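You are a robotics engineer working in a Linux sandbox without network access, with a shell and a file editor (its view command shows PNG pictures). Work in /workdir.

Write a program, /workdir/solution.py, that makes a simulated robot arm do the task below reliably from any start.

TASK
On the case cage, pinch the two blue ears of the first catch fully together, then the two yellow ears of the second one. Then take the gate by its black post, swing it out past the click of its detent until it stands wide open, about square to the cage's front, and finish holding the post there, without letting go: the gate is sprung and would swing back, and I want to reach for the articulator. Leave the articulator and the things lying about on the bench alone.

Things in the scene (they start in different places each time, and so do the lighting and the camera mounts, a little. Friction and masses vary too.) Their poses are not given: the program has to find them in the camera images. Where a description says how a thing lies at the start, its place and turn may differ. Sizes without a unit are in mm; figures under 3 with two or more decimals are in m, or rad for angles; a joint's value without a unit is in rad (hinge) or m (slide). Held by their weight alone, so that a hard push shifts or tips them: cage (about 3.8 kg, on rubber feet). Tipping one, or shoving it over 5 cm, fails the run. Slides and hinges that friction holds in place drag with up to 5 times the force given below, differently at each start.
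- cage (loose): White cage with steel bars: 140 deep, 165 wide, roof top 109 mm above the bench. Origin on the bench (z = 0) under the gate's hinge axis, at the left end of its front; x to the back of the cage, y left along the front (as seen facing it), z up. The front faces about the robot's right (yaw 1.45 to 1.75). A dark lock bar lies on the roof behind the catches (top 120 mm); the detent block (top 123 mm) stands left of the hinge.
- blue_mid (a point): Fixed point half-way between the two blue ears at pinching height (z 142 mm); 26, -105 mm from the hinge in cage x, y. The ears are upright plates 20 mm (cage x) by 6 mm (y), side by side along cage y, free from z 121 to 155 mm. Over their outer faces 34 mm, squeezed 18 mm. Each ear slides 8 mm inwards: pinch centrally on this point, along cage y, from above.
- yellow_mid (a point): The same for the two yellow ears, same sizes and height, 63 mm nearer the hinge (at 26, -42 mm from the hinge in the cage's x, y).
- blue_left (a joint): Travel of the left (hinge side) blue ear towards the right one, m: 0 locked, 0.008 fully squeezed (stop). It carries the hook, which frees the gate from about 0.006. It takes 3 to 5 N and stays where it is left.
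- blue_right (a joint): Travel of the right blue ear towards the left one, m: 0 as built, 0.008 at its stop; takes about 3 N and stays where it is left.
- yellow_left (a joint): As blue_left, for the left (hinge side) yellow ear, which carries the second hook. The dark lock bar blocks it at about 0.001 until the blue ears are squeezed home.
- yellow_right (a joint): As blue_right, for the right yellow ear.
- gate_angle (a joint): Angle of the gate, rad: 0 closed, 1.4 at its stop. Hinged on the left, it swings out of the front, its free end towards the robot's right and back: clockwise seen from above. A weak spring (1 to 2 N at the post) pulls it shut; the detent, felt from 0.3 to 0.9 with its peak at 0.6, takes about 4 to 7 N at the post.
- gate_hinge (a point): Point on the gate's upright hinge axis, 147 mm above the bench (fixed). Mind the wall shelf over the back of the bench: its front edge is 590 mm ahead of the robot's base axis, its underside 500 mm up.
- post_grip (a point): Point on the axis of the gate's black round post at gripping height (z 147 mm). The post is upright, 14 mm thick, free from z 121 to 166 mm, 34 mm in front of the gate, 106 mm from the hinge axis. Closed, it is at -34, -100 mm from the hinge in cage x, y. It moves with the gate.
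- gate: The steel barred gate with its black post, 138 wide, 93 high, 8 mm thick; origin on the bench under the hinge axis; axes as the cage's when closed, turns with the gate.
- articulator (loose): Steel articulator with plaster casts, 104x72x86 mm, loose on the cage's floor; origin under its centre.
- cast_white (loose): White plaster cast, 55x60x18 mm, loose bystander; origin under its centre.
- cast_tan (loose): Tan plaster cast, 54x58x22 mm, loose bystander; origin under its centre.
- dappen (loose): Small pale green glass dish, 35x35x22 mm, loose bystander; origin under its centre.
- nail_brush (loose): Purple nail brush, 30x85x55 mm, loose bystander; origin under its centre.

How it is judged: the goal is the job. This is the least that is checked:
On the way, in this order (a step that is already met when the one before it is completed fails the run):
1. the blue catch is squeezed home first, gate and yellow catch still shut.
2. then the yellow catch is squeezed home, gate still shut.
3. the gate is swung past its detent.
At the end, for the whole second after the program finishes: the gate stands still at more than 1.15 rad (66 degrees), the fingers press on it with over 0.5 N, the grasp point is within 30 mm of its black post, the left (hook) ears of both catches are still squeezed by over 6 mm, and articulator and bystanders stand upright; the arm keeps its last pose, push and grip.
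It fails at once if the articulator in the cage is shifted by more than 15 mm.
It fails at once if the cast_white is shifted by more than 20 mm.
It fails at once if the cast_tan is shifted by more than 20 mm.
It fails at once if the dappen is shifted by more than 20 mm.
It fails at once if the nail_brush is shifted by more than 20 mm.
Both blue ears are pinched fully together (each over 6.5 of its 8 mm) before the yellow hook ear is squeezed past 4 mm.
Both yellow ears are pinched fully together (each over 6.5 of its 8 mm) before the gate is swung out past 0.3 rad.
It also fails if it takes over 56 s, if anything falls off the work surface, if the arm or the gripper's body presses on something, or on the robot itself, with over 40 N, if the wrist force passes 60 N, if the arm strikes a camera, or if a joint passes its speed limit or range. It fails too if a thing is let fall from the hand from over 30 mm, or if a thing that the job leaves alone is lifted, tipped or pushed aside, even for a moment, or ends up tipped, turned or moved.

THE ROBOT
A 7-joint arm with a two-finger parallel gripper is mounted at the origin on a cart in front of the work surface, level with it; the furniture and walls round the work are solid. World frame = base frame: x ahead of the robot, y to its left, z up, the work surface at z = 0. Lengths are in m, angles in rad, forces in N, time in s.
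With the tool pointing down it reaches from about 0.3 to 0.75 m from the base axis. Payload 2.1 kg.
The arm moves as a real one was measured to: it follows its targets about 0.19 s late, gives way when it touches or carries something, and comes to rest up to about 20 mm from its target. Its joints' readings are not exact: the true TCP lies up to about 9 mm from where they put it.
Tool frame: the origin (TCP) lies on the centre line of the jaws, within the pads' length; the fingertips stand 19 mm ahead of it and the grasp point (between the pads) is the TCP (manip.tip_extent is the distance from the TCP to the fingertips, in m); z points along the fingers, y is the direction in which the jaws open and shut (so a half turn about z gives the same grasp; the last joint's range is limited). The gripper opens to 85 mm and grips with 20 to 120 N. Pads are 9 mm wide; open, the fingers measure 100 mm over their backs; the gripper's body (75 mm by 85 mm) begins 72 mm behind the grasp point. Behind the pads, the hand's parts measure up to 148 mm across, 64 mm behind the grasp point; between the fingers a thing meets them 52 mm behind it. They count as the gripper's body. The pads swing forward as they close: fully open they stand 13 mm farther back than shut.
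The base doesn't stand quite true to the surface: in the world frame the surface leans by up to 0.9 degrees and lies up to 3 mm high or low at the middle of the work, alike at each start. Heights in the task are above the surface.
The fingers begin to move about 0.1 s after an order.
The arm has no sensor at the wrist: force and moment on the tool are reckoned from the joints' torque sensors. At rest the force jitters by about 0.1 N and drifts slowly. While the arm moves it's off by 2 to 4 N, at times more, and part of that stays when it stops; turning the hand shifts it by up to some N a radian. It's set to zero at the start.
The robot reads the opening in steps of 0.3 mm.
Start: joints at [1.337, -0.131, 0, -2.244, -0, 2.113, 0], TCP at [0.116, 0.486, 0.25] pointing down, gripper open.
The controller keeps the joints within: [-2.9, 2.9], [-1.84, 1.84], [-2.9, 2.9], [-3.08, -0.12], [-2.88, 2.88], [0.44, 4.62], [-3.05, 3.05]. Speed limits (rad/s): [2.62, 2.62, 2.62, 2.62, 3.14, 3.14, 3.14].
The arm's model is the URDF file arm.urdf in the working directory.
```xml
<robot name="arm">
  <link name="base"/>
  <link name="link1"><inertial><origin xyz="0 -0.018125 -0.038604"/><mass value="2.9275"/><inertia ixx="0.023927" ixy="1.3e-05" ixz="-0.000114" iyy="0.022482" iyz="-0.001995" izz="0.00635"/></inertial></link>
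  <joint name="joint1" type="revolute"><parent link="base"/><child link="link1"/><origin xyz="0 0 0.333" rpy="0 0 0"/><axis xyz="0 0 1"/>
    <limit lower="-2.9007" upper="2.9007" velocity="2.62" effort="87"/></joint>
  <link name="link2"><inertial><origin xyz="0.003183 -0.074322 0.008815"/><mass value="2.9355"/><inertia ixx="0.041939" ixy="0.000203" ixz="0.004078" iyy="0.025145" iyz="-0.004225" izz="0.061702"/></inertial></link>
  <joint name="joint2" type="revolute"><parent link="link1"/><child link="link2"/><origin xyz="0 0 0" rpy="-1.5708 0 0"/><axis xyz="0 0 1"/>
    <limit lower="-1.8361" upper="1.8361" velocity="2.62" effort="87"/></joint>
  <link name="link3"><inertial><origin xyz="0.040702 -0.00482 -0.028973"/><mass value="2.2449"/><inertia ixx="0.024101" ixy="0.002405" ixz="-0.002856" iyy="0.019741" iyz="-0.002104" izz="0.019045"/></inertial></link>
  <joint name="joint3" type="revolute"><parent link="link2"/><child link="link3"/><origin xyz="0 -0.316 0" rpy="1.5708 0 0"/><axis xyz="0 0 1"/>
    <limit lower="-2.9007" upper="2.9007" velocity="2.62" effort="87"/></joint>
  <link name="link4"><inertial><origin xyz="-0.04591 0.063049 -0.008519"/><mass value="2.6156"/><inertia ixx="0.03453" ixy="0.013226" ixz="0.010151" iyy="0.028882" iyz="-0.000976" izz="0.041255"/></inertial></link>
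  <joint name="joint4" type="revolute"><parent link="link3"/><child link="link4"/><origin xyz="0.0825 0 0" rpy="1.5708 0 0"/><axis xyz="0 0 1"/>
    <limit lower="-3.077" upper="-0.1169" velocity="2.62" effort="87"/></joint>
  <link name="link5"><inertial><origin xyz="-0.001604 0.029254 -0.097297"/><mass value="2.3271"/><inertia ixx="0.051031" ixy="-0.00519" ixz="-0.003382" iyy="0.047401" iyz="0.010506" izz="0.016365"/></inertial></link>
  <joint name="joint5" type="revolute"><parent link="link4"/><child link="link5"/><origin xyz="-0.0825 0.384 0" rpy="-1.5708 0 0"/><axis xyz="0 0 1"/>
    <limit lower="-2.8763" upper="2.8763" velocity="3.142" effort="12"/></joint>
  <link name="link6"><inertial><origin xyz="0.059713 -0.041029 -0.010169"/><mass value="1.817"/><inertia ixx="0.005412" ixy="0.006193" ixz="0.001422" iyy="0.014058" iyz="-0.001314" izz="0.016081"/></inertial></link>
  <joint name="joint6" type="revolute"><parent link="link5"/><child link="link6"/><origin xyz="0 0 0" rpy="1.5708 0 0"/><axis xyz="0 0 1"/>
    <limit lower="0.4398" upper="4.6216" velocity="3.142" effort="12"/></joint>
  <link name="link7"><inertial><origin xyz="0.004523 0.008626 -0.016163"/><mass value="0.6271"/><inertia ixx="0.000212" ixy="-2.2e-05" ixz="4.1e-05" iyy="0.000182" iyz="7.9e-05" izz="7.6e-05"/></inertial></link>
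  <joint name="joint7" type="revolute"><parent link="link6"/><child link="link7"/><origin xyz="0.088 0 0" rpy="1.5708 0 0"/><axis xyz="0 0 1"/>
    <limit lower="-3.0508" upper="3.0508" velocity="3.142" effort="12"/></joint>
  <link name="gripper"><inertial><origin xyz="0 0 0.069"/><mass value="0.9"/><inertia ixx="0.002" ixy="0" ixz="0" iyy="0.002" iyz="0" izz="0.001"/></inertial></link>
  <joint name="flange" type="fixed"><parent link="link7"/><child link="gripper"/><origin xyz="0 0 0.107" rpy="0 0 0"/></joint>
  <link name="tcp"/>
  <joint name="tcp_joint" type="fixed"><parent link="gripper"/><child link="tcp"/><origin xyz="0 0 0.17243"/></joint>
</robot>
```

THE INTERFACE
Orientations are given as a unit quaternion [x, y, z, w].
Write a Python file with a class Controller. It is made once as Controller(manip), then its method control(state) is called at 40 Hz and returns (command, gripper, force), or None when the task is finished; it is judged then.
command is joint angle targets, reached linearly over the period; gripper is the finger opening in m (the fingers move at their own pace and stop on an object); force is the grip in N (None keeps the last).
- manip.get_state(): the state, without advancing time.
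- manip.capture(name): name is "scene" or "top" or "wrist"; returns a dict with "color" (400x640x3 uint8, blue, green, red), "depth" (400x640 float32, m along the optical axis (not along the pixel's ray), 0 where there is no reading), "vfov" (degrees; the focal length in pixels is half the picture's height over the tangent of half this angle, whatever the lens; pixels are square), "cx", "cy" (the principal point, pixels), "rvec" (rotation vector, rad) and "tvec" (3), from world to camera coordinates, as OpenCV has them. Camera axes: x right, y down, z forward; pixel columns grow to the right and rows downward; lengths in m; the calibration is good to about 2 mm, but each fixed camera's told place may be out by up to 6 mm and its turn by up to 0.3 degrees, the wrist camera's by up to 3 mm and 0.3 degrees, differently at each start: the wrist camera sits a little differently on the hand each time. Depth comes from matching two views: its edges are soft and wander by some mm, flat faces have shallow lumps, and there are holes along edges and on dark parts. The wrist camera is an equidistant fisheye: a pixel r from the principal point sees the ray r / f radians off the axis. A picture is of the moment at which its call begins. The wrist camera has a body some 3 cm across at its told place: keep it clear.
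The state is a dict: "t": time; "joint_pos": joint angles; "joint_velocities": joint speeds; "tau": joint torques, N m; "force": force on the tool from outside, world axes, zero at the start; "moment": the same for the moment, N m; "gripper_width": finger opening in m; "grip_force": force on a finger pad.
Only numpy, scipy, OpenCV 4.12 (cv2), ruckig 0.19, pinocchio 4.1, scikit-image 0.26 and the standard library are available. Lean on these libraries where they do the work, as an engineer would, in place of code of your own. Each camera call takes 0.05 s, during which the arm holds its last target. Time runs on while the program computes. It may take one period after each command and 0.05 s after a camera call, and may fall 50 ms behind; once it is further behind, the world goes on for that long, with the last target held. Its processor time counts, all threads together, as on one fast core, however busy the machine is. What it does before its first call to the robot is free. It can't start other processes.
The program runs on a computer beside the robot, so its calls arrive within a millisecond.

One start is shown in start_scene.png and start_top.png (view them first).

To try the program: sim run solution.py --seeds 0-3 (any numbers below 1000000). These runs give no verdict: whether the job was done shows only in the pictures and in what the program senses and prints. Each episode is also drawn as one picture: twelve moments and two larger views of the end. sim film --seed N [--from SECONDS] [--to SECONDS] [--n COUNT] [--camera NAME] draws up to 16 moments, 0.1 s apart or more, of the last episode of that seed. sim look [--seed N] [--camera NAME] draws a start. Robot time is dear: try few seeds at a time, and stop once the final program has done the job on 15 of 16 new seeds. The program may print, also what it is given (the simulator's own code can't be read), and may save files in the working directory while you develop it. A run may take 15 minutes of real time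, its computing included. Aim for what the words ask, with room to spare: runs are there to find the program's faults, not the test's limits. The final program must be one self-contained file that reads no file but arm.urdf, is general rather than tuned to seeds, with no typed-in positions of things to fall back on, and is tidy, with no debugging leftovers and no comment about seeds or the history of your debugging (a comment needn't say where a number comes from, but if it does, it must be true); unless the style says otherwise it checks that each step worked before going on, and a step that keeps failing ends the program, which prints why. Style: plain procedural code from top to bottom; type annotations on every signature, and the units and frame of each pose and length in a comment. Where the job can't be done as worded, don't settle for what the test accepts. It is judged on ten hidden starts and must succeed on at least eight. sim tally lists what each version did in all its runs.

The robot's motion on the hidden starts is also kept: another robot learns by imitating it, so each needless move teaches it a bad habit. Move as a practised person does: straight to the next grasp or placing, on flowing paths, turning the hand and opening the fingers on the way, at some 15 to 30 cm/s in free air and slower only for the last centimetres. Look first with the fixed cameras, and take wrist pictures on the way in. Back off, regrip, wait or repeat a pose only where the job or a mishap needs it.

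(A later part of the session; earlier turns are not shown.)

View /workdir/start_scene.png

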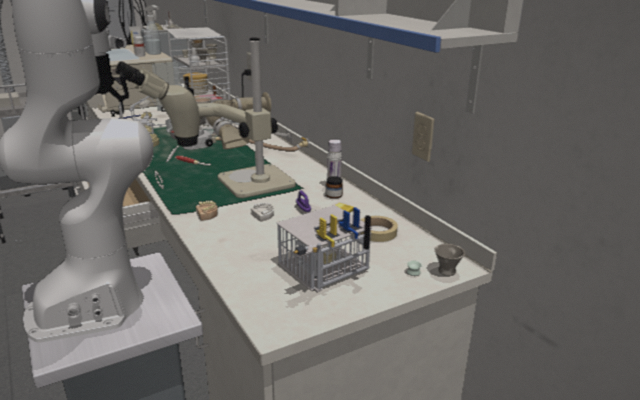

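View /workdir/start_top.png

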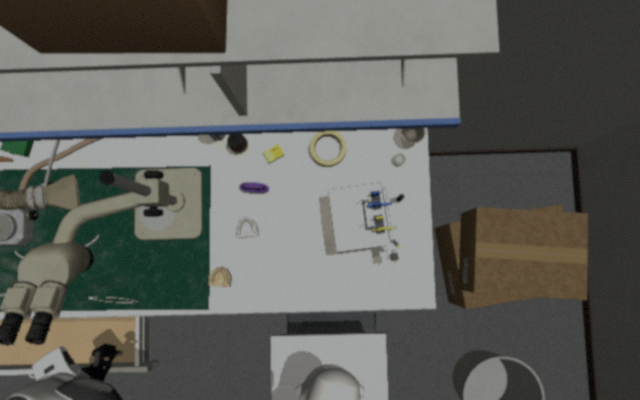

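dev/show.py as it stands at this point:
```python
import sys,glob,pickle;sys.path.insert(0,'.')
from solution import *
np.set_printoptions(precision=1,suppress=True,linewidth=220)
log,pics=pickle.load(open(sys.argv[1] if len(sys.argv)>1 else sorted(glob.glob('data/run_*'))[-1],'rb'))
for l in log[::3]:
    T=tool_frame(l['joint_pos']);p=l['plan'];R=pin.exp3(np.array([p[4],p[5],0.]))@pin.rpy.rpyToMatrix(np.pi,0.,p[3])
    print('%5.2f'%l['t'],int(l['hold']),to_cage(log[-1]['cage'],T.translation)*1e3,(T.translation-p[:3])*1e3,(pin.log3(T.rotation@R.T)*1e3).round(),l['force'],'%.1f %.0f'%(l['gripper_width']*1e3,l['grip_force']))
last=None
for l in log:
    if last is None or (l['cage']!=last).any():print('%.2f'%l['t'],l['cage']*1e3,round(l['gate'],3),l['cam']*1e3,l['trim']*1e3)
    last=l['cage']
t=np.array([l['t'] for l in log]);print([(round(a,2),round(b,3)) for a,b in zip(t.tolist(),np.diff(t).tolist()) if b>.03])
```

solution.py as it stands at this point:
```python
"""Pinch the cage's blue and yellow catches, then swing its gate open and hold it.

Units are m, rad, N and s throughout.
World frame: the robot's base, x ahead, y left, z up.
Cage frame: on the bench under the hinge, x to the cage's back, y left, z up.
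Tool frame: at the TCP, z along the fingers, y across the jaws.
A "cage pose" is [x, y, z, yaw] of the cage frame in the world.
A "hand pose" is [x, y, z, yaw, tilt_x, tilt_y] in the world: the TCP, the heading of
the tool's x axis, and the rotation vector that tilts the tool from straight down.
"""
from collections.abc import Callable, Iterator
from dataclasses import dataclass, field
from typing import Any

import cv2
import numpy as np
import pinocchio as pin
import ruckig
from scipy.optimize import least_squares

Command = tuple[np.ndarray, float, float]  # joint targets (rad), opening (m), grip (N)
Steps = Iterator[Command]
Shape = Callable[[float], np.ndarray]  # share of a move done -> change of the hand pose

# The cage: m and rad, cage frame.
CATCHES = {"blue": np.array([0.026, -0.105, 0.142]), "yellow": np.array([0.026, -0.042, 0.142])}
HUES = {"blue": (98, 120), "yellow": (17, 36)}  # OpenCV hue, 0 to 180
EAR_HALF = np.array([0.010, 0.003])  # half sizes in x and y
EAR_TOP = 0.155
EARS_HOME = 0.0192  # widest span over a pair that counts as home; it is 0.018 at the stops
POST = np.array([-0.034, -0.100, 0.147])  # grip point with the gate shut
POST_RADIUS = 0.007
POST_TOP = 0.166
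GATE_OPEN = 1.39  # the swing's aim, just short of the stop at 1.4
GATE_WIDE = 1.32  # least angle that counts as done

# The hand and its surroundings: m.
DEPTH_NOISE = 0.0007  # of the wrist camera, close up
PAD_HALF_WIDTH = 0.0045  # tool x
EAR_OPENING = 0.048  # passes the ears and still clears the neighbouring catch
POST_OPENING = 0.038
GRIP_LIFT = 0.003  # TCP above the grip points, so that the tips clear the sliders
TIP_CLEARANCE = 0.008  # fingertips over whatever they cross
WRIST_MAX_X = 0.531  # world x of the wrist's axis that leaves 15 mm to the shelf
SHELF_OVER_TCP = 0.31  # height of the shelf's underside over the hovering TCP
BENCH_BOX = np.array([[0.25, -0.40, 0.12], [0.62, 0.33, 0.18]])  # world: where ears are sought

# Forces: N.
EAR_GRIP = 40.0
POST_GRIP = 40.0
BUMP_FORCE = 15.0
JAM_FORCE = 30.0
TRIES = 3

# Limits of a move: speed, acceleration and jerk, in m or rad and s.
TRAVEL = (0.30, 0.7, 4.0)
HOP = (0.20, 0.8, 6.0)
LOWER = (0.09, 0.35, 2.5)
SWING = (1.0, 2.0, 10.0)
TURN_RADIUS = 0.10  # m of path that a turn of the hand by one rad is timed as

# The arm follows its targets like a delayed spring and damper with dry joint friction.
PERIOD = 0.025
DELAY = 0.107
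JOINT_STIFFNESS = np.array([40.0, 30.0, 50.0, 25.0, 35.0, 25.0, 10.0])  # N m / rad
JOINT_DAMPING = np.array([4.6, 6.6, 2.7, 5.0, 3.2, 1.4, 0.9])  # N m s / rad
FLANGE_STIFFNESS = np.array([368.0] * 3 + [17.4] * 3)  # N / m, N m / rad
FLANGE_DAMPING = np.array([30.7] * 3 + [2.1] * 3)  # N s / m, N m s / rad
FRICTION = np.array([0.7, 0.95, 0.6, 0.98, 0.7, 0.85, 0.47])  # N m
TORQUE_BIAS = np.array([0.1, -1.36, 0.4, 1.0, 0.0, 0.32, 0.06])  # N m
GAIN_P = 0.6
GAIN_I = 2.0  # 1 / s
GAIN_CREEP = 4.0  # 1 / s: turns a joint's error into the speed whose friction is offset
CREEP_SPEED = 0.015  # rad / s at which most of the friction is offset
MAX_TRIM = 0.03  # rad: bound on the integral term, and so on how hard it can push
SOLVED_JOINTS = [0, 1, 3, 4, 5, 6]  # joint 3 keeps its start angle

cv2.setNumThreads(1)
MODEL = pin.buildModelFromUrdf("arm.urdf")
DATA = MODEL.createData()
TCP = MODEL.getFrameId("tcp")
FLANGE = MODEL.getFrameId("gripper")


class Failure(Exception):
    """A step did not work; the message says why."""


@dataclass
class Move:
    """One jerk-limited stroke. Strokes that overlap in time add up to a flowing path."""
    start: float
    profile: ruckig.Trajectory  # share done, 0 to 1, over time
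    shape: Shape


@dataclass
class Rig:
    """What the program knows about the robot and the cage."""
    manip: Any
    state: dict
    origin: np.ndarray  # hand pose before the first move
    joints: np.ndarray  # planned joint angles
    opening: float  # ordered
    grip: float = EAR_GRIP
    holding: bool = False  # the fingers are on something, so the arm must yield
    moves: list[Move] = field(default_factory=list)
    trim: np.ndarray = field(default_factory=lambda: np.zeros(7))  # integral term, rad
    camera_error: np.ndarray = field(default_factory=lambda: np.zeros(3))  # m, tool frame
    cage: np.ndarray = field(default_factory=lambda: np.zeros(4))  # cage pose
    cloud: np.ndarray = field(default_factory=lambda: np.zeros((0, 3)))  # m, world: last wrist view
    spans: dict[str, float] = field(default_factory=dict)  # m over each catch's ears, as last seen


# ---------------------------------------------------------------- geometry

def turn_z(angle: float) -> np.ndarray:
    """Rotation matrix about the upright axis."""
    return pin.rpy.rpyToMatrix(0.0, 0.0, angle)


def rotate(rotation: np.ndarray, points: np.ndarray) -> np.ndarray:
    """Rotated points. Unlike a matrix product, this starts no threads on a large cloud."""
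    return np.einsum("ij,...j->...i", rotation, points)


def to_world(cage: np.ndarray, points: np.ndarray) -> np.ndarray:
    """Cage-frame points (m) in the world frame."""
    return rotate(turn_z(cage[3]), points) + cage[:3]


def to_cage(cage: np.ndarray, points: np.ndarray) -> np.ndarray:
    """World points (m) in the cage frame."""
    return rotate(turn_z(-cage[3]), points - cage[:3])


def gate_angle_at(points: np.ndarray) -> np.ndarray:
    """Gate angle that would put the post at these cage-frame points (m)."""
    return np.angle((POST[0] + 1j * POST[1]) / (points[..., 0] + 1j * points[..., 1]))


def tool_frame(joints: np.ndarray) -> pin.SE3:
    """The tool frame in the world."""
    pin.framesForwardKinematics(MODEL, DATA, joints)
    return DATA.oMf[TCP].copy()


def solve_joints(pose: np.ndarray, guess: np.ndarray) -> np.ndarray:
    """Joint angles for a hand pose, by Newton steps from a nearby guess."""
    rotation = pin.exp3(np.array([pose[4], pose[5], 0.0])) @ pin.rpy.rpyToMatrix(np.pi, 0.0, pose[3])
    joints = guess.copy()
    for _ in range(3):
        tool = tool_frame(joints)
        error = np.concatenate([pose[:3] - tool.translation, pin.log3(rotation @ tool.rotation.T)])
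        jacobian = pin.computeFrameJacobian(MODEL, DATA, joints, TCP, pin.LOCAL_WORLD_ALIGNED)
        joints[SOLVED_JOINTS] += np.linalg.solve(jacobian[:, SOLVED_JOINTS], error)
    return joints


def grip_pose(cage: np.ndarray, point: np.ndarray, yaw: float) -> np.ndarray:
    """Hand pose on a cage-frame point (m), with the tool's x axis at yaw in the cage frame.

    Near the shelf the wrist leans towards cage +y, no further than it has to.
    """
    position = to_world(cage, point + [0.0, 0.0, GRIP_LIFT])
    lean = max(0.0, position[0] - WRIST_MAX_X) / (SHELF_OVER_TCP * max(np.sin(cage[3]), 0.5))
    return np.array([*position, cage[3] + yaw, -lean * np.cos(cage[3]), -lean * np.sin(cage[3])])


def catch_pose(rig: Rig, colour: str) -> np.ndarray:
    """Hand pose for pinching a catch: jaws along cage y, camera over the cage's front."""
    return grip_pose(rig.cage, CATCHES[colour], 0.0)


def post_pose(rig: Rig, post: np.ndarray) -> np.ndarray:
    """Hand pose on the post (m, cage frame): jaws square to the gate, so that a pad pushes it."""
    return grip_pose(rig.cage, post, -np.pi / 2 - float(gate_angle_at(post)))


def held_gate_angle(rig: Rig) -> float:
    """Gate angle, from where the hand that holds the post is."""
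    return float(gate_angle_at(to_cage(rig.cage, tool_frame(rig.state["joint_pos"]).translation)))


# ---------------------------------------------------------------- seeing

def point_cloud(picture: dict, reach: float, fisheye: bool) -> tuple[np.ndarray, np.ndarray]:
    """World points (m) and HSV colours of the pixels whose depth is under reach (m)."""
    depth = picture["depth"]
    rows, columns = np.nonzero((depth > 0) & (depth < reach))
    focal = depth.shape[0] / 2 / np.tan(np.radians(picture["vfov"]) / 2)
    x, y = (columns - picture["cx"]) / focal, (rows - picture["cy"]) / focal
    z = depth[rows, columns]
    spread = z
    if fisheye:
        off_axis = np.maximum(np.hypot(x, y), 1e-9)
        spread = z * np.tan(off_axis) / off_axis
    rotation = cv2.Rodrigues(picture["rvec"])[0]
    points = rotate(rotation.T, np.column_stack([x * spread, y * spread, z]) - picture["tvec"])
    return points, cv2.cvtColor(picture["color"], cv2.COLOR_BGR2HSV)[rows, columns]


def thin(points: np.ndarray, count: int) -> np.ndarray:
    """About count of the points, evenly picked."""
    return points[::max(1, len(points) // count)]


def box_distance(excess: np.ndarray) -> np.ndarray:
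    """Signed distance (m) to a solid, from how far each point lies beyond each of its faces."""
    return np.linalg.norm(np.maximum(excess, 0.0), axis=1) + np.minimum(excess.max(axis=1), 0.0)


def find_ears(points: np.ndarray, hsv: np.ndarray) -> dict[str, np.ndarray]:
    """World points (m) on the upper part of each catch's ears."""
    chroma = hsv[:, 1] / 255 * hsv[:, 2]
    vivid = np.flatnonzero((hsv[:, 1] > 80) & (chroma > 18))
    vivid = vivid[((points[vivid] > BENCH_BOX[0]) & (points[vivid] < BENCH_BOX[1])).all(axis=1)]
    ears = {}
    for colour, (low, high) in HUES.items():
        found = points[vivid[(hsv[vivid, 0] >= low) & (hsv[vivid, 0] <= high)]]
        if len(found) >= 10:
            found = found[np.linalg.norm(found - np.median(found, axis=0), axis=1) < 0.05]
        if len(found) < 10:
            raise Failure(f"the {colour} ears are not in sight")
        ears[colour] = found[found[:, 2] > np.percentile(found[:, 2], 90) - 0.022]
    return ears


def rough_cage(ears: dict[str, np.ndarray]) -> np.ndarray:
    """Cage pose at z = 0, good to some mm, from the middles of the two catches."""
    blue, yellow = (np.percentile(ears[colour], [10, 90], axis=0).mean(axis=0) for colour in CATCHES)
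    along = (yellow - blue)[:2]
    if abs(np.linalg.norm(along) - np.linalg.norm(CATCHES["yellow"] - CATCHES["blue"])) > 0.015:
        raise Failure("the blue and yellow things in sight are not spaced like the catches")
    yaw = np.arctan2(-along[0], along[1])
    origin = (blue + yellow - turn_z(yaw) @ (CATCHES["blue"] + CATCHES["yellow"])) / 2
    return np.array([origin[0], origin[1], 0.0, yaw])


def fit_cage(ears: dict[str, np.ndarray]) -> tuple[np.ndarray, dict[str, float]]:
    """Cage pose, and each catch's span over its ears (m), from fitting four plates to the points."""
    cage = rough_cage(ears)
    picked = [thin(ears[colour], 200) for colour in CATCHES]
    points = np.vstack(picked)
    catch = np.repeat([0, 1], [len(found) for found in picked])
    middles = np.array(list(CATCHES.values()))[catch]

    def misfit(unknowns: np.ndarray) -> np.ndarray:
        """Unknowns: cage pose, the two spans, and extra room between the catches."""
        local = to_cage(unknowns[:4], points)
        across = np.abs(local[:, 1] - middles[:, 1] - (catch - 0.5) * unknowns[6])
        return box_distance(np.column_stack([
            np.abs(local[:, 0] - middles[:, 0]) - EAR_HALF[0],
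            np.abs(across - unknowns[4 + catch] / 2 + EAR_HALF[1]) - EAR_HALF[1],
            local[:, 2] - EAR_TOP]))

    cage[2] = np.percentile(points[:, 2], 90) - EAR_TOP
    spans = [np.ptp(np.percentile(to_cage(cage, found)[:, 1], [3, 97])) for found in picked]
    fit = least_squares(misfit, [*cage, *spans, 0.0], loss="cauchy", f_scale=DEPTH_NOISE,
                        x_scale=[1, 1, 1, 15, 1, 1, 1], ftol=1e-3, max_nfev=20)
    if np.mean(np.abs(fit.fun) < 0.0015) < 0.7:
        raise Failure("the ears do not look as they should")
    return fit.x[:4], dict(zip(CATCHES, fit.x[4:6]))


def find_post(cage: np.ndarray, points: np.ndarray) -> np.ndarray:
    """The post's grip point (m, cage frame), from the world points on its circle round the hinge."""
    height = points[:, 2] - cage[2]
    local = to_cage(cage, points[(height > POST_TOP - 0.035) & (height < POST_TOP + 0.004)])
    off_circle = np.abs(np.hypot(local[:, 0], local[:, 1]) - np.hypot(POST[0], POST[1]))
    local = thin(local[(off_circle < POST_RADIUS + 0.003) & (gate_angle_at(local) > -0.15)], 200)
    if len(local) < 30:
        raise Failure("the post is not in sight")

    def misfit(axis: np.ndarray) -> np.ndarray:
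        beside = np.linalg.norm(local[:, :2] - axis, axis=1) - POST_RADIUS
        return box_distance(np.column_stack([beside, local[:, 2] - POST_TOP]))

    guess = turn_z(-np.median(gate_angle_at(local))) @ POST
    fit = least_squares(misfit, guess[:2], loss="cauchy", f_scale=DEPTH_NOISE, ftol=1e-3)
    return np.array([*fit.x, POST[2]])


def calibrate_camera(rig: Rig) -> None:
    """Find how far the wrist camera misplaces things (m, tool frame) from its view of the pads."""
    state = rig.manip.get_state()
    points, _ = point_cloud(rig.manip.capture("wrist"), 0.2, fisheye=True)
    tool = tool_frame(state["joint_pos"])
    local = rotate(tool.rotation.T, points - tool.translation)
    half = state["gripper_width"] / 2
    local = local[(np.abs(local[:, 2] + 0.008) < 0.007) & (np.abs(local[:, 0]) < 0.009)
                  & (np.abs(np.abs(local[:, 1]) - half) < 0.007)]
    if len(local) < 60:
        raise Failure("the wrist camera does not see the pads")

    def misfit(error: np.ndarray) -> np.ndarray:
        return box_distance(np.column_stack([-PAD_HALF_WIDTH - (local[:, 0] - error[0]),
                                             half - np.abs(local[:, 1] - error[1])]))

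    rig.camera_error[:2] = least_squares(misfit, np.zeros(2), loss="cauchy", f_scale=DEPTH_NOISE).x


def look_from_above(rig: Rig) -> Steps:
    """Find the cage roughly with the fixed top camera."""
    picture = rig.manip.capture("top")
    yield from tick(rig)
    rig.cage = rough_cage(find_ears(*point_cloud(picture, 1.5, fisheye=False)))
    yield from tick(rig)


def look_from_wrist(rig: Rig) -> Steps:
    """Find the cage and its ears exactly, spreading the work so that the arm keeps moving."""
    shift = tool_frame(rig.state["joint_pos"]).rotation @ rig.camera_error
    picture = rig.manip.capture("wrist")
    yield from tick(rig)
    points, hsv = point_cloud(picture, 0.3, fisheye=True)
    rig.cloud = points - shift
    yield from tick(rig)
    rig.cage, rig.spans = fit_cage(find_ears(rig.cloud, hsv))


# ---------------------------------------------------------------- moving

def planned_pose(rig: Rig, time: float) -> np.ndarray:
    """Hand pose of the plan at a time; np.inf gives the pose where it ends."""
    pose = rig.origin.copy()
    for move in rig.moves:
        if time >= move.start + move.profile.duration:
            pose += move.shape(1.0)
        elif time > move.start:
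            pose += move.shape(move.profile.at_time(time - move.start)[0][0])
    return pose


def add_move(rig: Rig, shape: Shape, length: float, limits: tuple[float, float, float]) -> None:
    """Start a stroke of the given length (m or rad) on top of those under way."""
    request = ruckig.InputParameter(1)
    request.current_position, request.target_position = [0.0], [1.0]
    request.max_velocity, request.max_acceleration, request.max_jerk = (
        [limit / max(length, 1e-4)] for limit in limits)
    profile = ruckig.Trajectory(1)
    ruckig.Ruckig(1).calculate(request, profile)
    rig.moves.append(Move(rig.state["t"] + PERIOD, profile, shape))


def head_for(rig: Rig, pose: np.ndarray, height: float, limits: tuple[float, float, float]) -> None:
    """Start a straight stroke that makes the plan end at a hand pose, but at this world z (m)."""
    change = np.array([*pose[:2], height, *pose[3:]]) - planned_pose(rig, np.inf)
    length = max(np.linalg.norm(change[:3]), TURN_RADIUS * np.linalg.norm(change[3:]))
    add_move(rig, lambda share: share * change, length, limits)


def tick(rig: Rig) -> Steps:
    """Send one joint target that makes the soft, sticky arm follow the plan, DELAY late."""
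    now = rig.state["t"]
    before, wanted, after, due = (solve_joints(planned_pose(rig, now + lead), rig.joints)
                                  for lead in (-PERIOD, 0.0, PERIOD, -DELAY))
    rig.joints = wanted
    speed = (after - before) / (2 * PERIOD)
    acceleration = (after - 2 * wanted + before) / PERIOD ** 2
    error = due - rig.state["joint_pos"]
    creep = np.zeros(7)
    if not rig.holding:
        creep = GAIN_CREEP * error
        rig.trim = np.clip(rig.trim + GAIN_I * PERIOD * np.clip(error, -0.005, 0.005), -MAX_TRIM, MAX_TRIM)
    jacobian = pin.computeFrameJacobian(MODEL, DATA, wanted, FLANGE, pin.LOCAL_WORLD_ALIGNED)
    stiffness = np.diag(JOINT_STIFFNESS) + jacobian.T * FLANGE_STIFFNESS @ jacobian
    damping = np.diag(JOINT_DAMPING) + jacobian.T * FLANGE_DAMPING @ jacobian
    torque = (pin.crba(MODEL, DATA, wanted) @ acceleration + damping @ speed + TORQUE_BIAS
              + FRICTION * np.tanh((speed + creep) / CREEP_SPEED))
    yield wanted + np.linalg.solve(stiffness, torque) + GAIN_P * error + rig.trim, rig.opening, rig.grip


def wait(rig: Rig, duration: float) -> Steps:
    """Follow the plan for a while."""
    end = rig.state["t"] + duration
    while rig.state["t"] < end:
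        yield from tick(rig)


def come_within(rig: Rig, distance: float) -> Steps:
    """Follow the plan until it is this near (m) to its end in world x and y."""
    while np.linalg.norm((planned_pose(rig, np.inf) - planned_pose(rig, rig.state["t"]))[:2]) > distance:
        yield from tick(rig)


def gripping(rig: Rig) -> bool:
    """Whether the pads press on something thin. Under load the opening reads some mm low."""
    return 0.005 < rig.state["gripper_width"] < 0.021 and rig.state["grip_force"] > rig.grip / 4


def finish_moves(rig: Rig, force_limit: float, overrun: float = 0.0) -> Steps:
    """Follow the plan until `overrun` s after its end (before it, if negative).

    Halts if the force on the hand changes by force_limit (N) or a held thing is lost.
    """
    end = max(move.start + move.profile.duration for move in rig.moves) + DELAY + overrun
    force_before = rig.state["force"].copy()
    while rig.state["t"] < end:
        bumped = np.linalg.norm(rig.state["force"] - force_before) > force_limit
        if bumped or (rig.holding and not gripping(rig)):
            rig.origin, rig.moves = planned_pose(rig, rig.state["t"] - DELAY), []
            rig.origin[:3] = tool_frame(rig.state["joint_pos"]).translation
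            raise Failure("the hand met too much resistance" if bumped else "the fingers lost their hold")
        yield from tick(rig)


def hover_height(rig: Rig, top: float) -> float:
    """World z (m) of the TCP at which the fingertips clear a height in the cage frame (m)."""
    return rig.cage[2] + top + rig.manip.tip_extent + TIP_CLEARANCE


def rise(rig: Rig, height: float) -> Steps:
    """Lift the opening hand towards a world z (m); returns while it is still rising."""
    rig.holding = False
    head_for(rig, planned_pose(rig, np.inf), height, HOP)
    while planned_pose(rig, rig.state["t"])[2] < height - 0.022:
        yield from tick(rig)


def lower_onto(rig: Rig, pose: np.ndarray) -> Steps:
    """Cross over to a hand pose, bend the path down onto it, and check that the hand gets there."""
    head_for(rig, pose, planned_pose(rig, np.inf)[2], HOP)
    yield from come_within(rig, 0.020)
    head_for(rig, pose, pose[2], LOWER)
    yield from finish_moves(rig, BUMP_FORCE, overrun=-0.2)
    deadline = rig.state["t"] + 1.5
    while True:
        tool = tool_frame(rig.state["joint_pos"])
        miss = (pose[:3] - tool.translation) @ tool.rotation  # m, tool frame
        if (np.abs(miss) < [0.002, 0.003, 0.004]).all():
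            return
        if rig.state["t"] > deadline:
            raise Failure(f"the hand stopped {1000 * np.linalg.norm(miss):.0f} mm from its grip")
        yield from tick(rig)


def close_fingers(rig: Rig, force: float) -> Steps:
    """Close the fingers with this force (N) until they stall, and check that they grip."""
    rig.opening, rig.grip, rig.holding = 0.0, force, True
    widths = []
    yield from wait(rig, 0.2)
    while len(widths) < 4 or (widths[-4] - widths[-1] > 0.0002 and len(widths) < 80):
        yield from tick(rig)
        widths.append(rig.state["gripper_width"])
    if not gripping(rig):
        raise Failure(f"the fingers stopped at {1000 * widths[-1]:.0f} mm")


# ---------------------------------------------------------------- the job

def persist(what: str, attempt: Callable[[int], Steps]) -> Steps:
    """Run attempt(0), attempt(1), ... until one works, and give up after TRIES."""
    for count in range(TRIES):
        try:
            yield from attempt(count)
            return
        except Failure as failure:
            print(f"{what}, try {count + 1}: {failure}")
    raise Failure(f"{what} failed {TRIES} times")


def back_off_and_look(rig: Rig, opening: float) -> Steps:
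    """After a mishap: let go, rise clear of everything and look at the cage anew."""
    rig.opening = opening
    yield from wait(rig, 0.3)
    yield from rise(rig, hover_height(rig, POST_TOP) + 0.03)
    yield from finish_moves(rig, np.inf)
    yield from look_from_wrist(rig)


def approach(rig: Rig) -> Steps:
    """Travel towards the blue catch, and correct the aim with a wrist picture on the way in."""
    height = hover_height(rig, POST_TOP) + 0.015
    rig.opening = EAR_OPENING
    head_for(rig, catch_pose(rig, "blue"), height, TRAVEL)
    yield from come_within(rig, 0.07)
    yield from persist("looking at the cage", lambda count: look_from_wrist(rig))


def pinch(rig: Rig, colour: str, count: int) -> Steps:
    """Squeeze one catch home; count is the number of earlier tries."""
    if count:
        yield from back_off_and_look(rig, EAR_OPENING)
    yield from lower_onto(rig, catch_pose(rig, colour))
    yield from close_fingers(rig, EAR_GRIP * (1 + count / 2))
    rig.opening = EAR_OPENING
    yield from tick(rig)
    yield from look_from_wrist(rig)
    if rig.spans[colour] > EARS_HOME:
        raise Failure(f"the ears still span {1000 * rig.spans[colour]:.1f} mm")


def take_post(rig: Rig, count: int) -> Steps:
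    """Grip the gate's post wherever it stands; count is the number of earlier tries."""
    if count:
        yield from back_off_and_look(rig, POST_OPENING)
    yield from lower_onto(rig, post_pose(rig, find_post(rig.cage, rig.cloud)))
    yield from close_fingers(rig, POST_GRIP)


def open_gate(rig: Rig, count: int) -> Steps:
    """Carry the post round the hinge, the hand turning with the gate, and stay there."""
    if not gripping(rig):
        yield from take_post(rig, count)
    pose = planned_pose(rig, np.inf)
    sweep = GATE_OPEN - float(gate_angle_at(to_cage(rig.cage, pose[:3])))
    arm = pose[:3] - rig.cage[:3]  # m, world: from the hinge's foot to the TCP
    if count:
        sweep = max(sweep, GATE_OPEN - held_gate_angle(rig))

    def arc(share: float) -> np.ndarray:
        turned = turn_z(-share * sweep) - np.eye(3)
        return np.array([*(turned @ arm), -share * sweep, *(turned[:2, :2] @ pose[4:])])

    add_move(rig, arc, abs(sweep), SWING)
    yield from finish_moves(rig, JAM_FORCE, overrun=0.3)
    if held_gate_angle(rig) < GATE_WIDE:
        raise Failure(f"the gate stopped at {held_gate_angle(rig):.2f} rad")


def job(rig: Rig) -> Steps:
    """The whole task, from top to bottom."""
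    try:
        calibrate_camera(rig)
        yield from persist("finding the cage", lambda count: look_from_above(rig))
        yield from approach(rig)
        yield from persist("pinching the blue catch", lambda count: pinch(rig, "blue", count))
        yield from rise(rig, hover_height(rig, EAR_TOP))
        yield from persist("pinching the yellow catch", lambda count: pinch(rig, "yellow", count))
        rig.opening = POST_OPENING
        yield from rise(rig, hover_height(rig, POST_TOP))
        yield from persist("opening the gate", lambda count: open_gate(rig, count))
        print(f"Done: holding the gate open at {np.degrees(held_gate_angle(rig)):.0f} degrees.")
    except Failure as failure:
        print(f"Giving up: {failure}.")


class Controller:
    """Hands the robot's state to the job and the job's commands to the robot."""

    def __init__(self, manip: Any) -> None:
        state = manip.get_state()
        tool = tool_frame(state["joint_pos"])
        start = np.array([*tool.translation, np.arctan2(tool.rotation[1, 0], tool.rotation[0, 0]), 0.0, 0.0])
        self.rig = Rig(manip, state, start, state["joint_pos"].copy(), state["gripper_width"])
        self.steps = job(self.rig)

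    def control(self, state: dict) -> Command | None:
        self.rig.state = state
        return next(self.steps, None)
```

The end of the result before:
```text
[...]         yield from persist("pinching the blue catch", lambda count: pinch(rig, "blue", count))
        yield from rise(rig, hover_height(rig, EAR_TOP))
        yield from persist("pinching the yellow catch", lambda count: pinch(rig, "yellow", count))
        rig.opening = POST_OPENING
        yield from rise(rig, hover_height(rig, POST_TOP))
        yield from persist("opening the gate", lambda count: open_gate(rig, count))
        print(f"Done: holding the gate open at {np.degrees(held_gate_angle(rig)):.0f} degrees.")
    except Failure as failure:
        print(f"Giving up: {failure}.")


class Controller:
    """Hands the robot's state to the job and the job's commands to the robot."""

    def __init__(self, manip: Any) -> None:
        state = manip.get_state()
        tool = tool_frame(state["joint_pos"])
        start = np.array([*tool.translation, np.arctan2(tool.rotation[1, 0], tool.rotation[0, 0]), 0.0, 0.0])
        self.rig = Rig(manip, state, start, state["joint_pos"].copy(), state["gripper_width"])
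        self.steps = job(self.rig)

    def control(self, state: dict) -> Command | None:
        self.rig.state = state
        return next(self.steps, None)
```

```bash
cd /workdir; python3 - <<'E'
s=open('solution.py').read()
def rep(a,b,n=1):
    global s
    assert s.count(a)==n,(a,s.count(a))
    s=s.replace(a,b)
rep("from typing import Any\n","from functools import partial\nfrom typing import Any\n")
rep("EARS_HOME = 0.0192","EARS_APART = 0.034  # span over a pair's outer faces before it is squeezed\nEARS_HOME = 0.0194")
rep("lambda share: share * change","partial(np.multiply, change)")
# clock
rep('''    holding: bool''','''    clock: float = 0.0  # the plan's time: it waits for the arm if commands are held up
    failures: int = 0  # failed tries of the current step
    holding: bool''')
rep("DELAY = 0.107\n","DELAY = 0.107\nLONGEST_STEP = 0.075  # s that the plan may advance between two commands\n")
s=s.replace('rig.state["t"]','rig.clock')
rep('''        self.rig.state = state
''','''        self.rig.clock += min(state["t"] - self.rig.state["t"], LONGEST_STEP)
        self.rig.state = state
''')
# persist
rep('''def persist(what: str, attempt: Callable[[int], Steps]) -> Steps:
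    """Run attempt(0), attempt(1), ... until one works, and give up after TRIES."""
    for count in range(TRIES):
        try:
            yield from attempt(count)
            return
        except Failure as failure:
            print(f"{what}, try {count + 1}: {failure}")
''','''def persist(rig: Rig, what: str, step: Callable[[Rig], Steps]) -> Steps:
    """Try a step until it works, and give up after TRIES."""
    for failures in range(TRIES):
        rig.failures = failures
        try:
            yield from step(rig)
            return
        except Failure as failure:
            print(f"{what}, try {failures + 1}: {failure}")
''')
rep('persist("looking at the cage", lambda count: look_from_wrist(rig))','persist(rig, "looking at the cage", look_from_wrist)')
rep('''        calibrate_camera(rig)
''','''        yield from persist(rig, "checking the wrist camera", calibrate_camera)
''')
rep('persist("finding the cage", lambda count: look_from_above(rig))','persist(rig, "finding the cage", look_from_above)')
for c in("blue","yellow"): rep(f'persist("pinching the {c} catch", lambda count: pinch(rig, "{c}", count))',f'persist(rig, "pinching the {c} catch", partial(pinch, colour="{c}"))')
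rep('persist("opening the gate", lambda count: open_gate(rig, count))','persist(rig, "opening the gate", open_gate)')
rep(", count: int) -> Steps",") -> Steps",3)
rep("; count is the number of earlier tries.",".",2)
rep("    if count:\n","    if rig.failures:\n",3)
rep("(1 + count / 2)","(1 + rig.failures / 2)")
rep("take_post(rig, count)","take_post(rig)")
rep('"""Squeeze one catch home."""','"""Squeeze one catch home, and check the ears by sight as the fingers start to open."""')
rep("def calibrate_camera(rig: Rig) -> None:","def calibrate_camera(rig: Rig) -> Steps:")
rep('''    state = rig.manip.get_state()
    points, _ = point_cloud(rig.manip.capture("wrist"), 0.2, fisheye=True)
''','''    state, picture = rig.state, rig.manip.capture("wrist")
    yield from tick(rig)
    points, _ = point_cloud(picture, 0.2, fisheye=True)
''')
# cloud in single precision
a=s.index("    x, y = (columns");b=s.index("    return points, cv2.cvt")
s=s[:a]+'''    points = np.empty((len(rows), 3), np.float32)  # camera frame
    points[:, 0] = (columns - picture["cx"]) / focal
    points[:, 1] = (rows - picture["cy"]) / focal
    points[:, 2] = 1.0
    if fisheye:
        off_axis = np.maximum(np.hypot(points[:, 0], points[:, 1]), 1e-9)
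        points[:, :2] *= (np.tan(off_axis) / off_axis)[:, None]
    points *= depth[rows, columns, None]
    points -= picture["tvec"]
    points = rotate(cv2.Rodrigues(picture["rvec"])[0].T.astype(np.float32), points)
'''+s[b:]
rep('''    points, hsv = point_cloud(picture, 0.3, fisheye=True)
    rig.cloud = points - shift
''','''    rig.cloud, hsv = point_cloud(picture, 0.3, fisheye=True)
    rig.cloud -= shift
''')
rep('''    spans = [np.ptp(np.percentile(to_cage(cage, found)[:, 1], [3, 97])) for found in picked]
    fit = least_squares(misfit, [*cage, *spans, 0.0], loss="cauchy", f_scale=DEPTH_NOISE,
                        x_scale=[1, 1, 1, 15, 1, 1, 1], ftol=1e-3, max_nfev=20)
''','''    seen = [np.ptp(np.percentile(to_cage(cage, found)[:, 1], [3, 97])) for found in picked]
    nominal = [min(EARS_HOME, EARS_APART, key=partial(math.dist_1d, span)) for span in seen]
    fits = [least_squares(misfit, [*cage, *spans, 0.0], loss="cauchy", f_scale=DEPTH_NOISE,
                          x_scale=[1, 1, 1, 15, 1, 1, 1], ftol=1e-3, max_nfev=20)
            for spans in (seen, nominal)]
    fit = fits[int(fits[1].cost < fits[0].cost)]
''')
rep("[min(EARS_HOME, EARS_APART, key=partial(math.dist_1d, span)) for span in seen]","[EARS_APART if span > (EARS_APART + EARS_HOME) / 2 else EARS_HOME for span in seen]")
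open('solution.py','w').write(s)
E
cat > dev/t3.py <<'E'
import sys,glob,pickle,time;sys.path.insert(0,'.')
import solution as S
from solution import *
np.set_printoptions(precision=1,suppress=True,linewidth=200)
L=S.least_squares
def spy(f,x,**k):
    r=L(f,x,**k);o.extend([np.array(x[4:6])*1e3,'->',r.x[4:]*1e3,'c%.0f n%d in%.2f |'%(r.cost*1e6,r.nfev,np.mean(abs(r.fun)<.0015))]);return r
S.least_squares=spy
for f in sorted(glob.glob('data/run_*')):
    log,pics=pickle.load(open(f,'rb'))
    for n,s,p in pics[1:-2]:
        if n!='wrist':continue
        o=[];P,h=point_cloud(p,.3,True);t=time.process_time();e=find_ears(P,h);cg,sp=fit_cage(e)
        print('%.1f'%s['t'],cg*1e3,*o,'%.0fms'%(1e3*(time.process_time()-t)))
E
python3 dev/t3.py
```

```text
2.6 [ 446.6 -139.     7.1 1860.7] [33.5 34.2] -> [34.3 34.9  0.2] c51 n8 in0.97 | [34. 34.] -> [34.3 34.9  0.2] c51 n6 in0.97 | 27ms
5.6 [ 446.7 -140.     5.6 1871.6] [19.2 35.4] -> [17.9 34.6  0.2] c75 n5 in0.95 | [19.4 34. ] -> [17.9 34.6  0.2] c75 n5 in0.95 | 24ms
6.0 [ 446.6 -140.     5.6 1866.1] [17.1 34.9] -> [18.2 34.5  0. ] c72 n7 in0.95 | [19.4 34. ] -> [18.2 34.5 -0. ] c72 n6 in0.95 | 24ms
2.5 [ 450.8  -84.7    6.3 1774.3] [33.5 33.7] -> [34.1 34.2 -0.1] c50 n7 in0.95 | [34. 34.] -> [34.1 34.2 -0.1] c50 n7 in0.95 | 29ms
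4.5 [ 450.2  -83.1    5.4 1770.6] [16.4 34.3] -> [17.4 34.6  0.1] c67 n8 in0.94 | [19.4 34. ] -> [17.8 34.6 -0.1] c67 n8 in0.93 | 32ms
6.7 [ 450.2  -83.8    5.4 1773.9] [18.4 17.4] -> [18.3 18.1 -0.2] c57 n9 in0.94 | [19.4 19.4] -> [18.3 18.1 -0.2] c57 n8 in0.94 | 34ms
3.0 [ 377.8 -196.7    6.5 1173. ] [34.5 33.2] -> [34.1 34.7  0.1] c55 n9 in0.96 | [34. 34.] -> [34.1 34.7  0.1] c55 n8 in0.96 | 31ms
4.7 [ 377.4 -195.8    5.4 1170.7] [16.4 33.2] -> [17.4 34.4  0.2] c51 n9 in0.96 | [19.4 34. ] -> [18.2 34.4 -0.2] c51 n9 in0.96 | 28ms
6.8 [ 377.3 -195.9    5.8 1172.1] [16.4 17.6] -> [18.1 18.1  0.1] c53 n11 in0.96 | [19.4 19.4] -> [18.1 18.1  0.1] c53 n9 in0.96 | 31ms
3.1 [ 369.8 -228.2    6.9 1200.8] [34.5 34.7] -> [33.7 34.4 -0.3] c55 n8 in0.95 | [34. 34.] -> [33.7 34.4 -0.3] c55 n9 in0.95 | 28ms
4.8 [ 369.5 -227.8    5.4 1198.4] [16.9 35.1] -> [18.2 34.3 -0.1] c46 n7 in0.97 | [19.4 34. ] -> [18.2 34.3 -0.1] c46 n7 in0.97 | 27ms
6.9 [ 369.1 -227.7    6.1 1197.3] [17.4 17.5] -> [17.7 18.1 -0.1] c50 n8 in0.96 | [19.4 19.4] -> [17.7 18.1 -0.1] c50 n7 in0.96 | 28ms
3.0 [ 369.8 -205.4    7.2 1383.4] [33.9 33.7] -> [34.2 33.5 -0.5] c59 n11 in0.94 | [34. 34.] -> [34.2 33.5 -0.5] c59 n13 in0.94 | 40ms
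4.7 [ 368.8 -204.     5.9 1368.9] [17.4 32.5] -> [17.9 34.4  0. ] c50 n7 in0.96 | [19.4 34. ] -> [17.9 34.4  0. ] c50 n8 in0.96 | 27ms
6.7 [ 368.3 -204.5    6.7 1371.8] [16.1 18. ] -> [17.9 18.1 -0.3] c55 n8 in0.96 | [19.4 19.4] -> [17.9 18.1 -0.3] c55 n9 in0.96 | 28ms
2.5 [ 445.9  -88.4    8.9 1568.7] [33.  33.8] -> [28.5 34.4 -3.4] c76 n11 in0.88 | [34. 34.] -> [34.3 34.4 -0.5] c59 n10 in0.93 | 34ms
5.4 [ 446.6  -87.8    7.9 1563.4] [23.9 35. ] -> [25.3 34.4  0. ] c67 n6 in0.96 | [19.4 34. ] -> [25.3 34.4 -0. ] c67 n7 in0.97 | 24ms
7.2 [ 445.4  -86.6    7.8 1564.7] [17.  34.9] -> [17.1 34.3  0.1] c52 n7 in0.96 | [19.4 34. ] -> [17.1 34.3  0.1] c52 n7 in0.96 | 23ms
9.2 [ 445.3  -87.     8.2 1564.2] [16.  17.3] -> [17.9 18.6 -0.1] c53 n8 in0.95 | [19.4 19.4] -> [17.9 18.6 -0.1] c53 n8 in0.95 | 28ms
14.4 [ 444.2  -87.3    6.3 1575.5] [18.1 19.3] -> [17.9 17.9 -0.6] c58 n7 in0.95 | [19.4 19.4] -> [17.9 17.9 -0.6] c58 n7 in0.95 | 25ms
2.5 [ 445.9  -88.4    8.9 1568.7] [33.  33.8] -> [28.5 34.4 -3.4] c76 n11 in0.88 | [34. 34.] -> [34.3 34.4 -0.5] c59 n10 in0.93 | 35ms
4.2 [ 445.4  -86.8    7.5 1567. ] [16.7 34.3] -> [18.1 34.6 -0.5] c54 n7 in0.97 | [19.4 34. ] -> [18.1 34.6 -0.5] c54 n7 in0.97 | 25ms
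6.5 [ 445.4  -87.     8.1 1563.5] [16.3 17.3] -> [18.2 17.8 -0.5] c51 n12 in0.94 | [19.4 19.4] -> [18.2 17.9 -0.5] c51 n7 in0.94 | 31ms
2.4 [ 423.3  -54.8    8.2 1679.6] [32.5 34.1] -> [34.5 33.8  0. ] c45 n7 in0.97 | [34. 34.] -> [34.5 33.8  0. ] c45 n8 in0.97 | 23ms
4.1 [ 422.7  -53.7    6.9 1680.2] [16.6 33.2] -> [18.1 34.3  0.1] c51 n8 in0.97 | [19.4 34. ] -> [18.1 34.3  0.1] c51 n8 in0.97 | 28ms
6.2 [ 422.6  -54.2    7.4 1685.2] [17.7 17.4] -> [18.  18.2 -0.2] c52 n9 in0.96 | [19.4 19.4] -> [18.  18.3 -0.2] c52 n9 in0.96 | 29ms
3.0 [ 397.8 -181.3    4.2 1506.9] [32.6 34.4] -> [34.2 34.5 -0.3] c59 n6 in0.96 | [34. 34.] -> [34.2 34.5 -0.3] c59 n8 in0.96 | 28ms
4.7 [ 397.  -180.2    2.9 1511.2] [16.9 33.5] -> [17.6 34.4  0.2] c53 n7 in0.96 | [19.4 34. ] -> [17.6 34.4  0.2] c53 n6 in0.96 | 21ms
6.8 [ 396.8 -180.4    3.3 1513.5] [16.4 17.6] -> [18.  17.7 -0.2] c52 n9 in0.96 | [19.4 19.4] -> [18.  17.7 -0.2] c52 n8 in0.96 | 26ms
3.5 [ 378.6 -224.6    3.6 1452.2] [36.4 34.4] -> [34.5 34.2  0.1] c65 n7 in0.95 | [34. 34.] -> [34.5 34.2  0.1] c65 n9 in0.95 | 33ms
5.3 [ 378.1 -223.5    2.6 1445.4] [16.9 33.1] -> [17.9 34.2  0.2] c53 n5 in0.95 | [19.4 34. ] -> [17.9 34.2  0.2] c53 n7 in0.95 | 23ms
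7.4 [ 378.  -223.7    2.9 1446.5] [19.9 17.3] -> [18.3 18.2  0.1] c50 n9 in0.95 | [19.4 19.4] -> [18.3 18.2  0.1] c50 n7 in0.95 | 29ms
```

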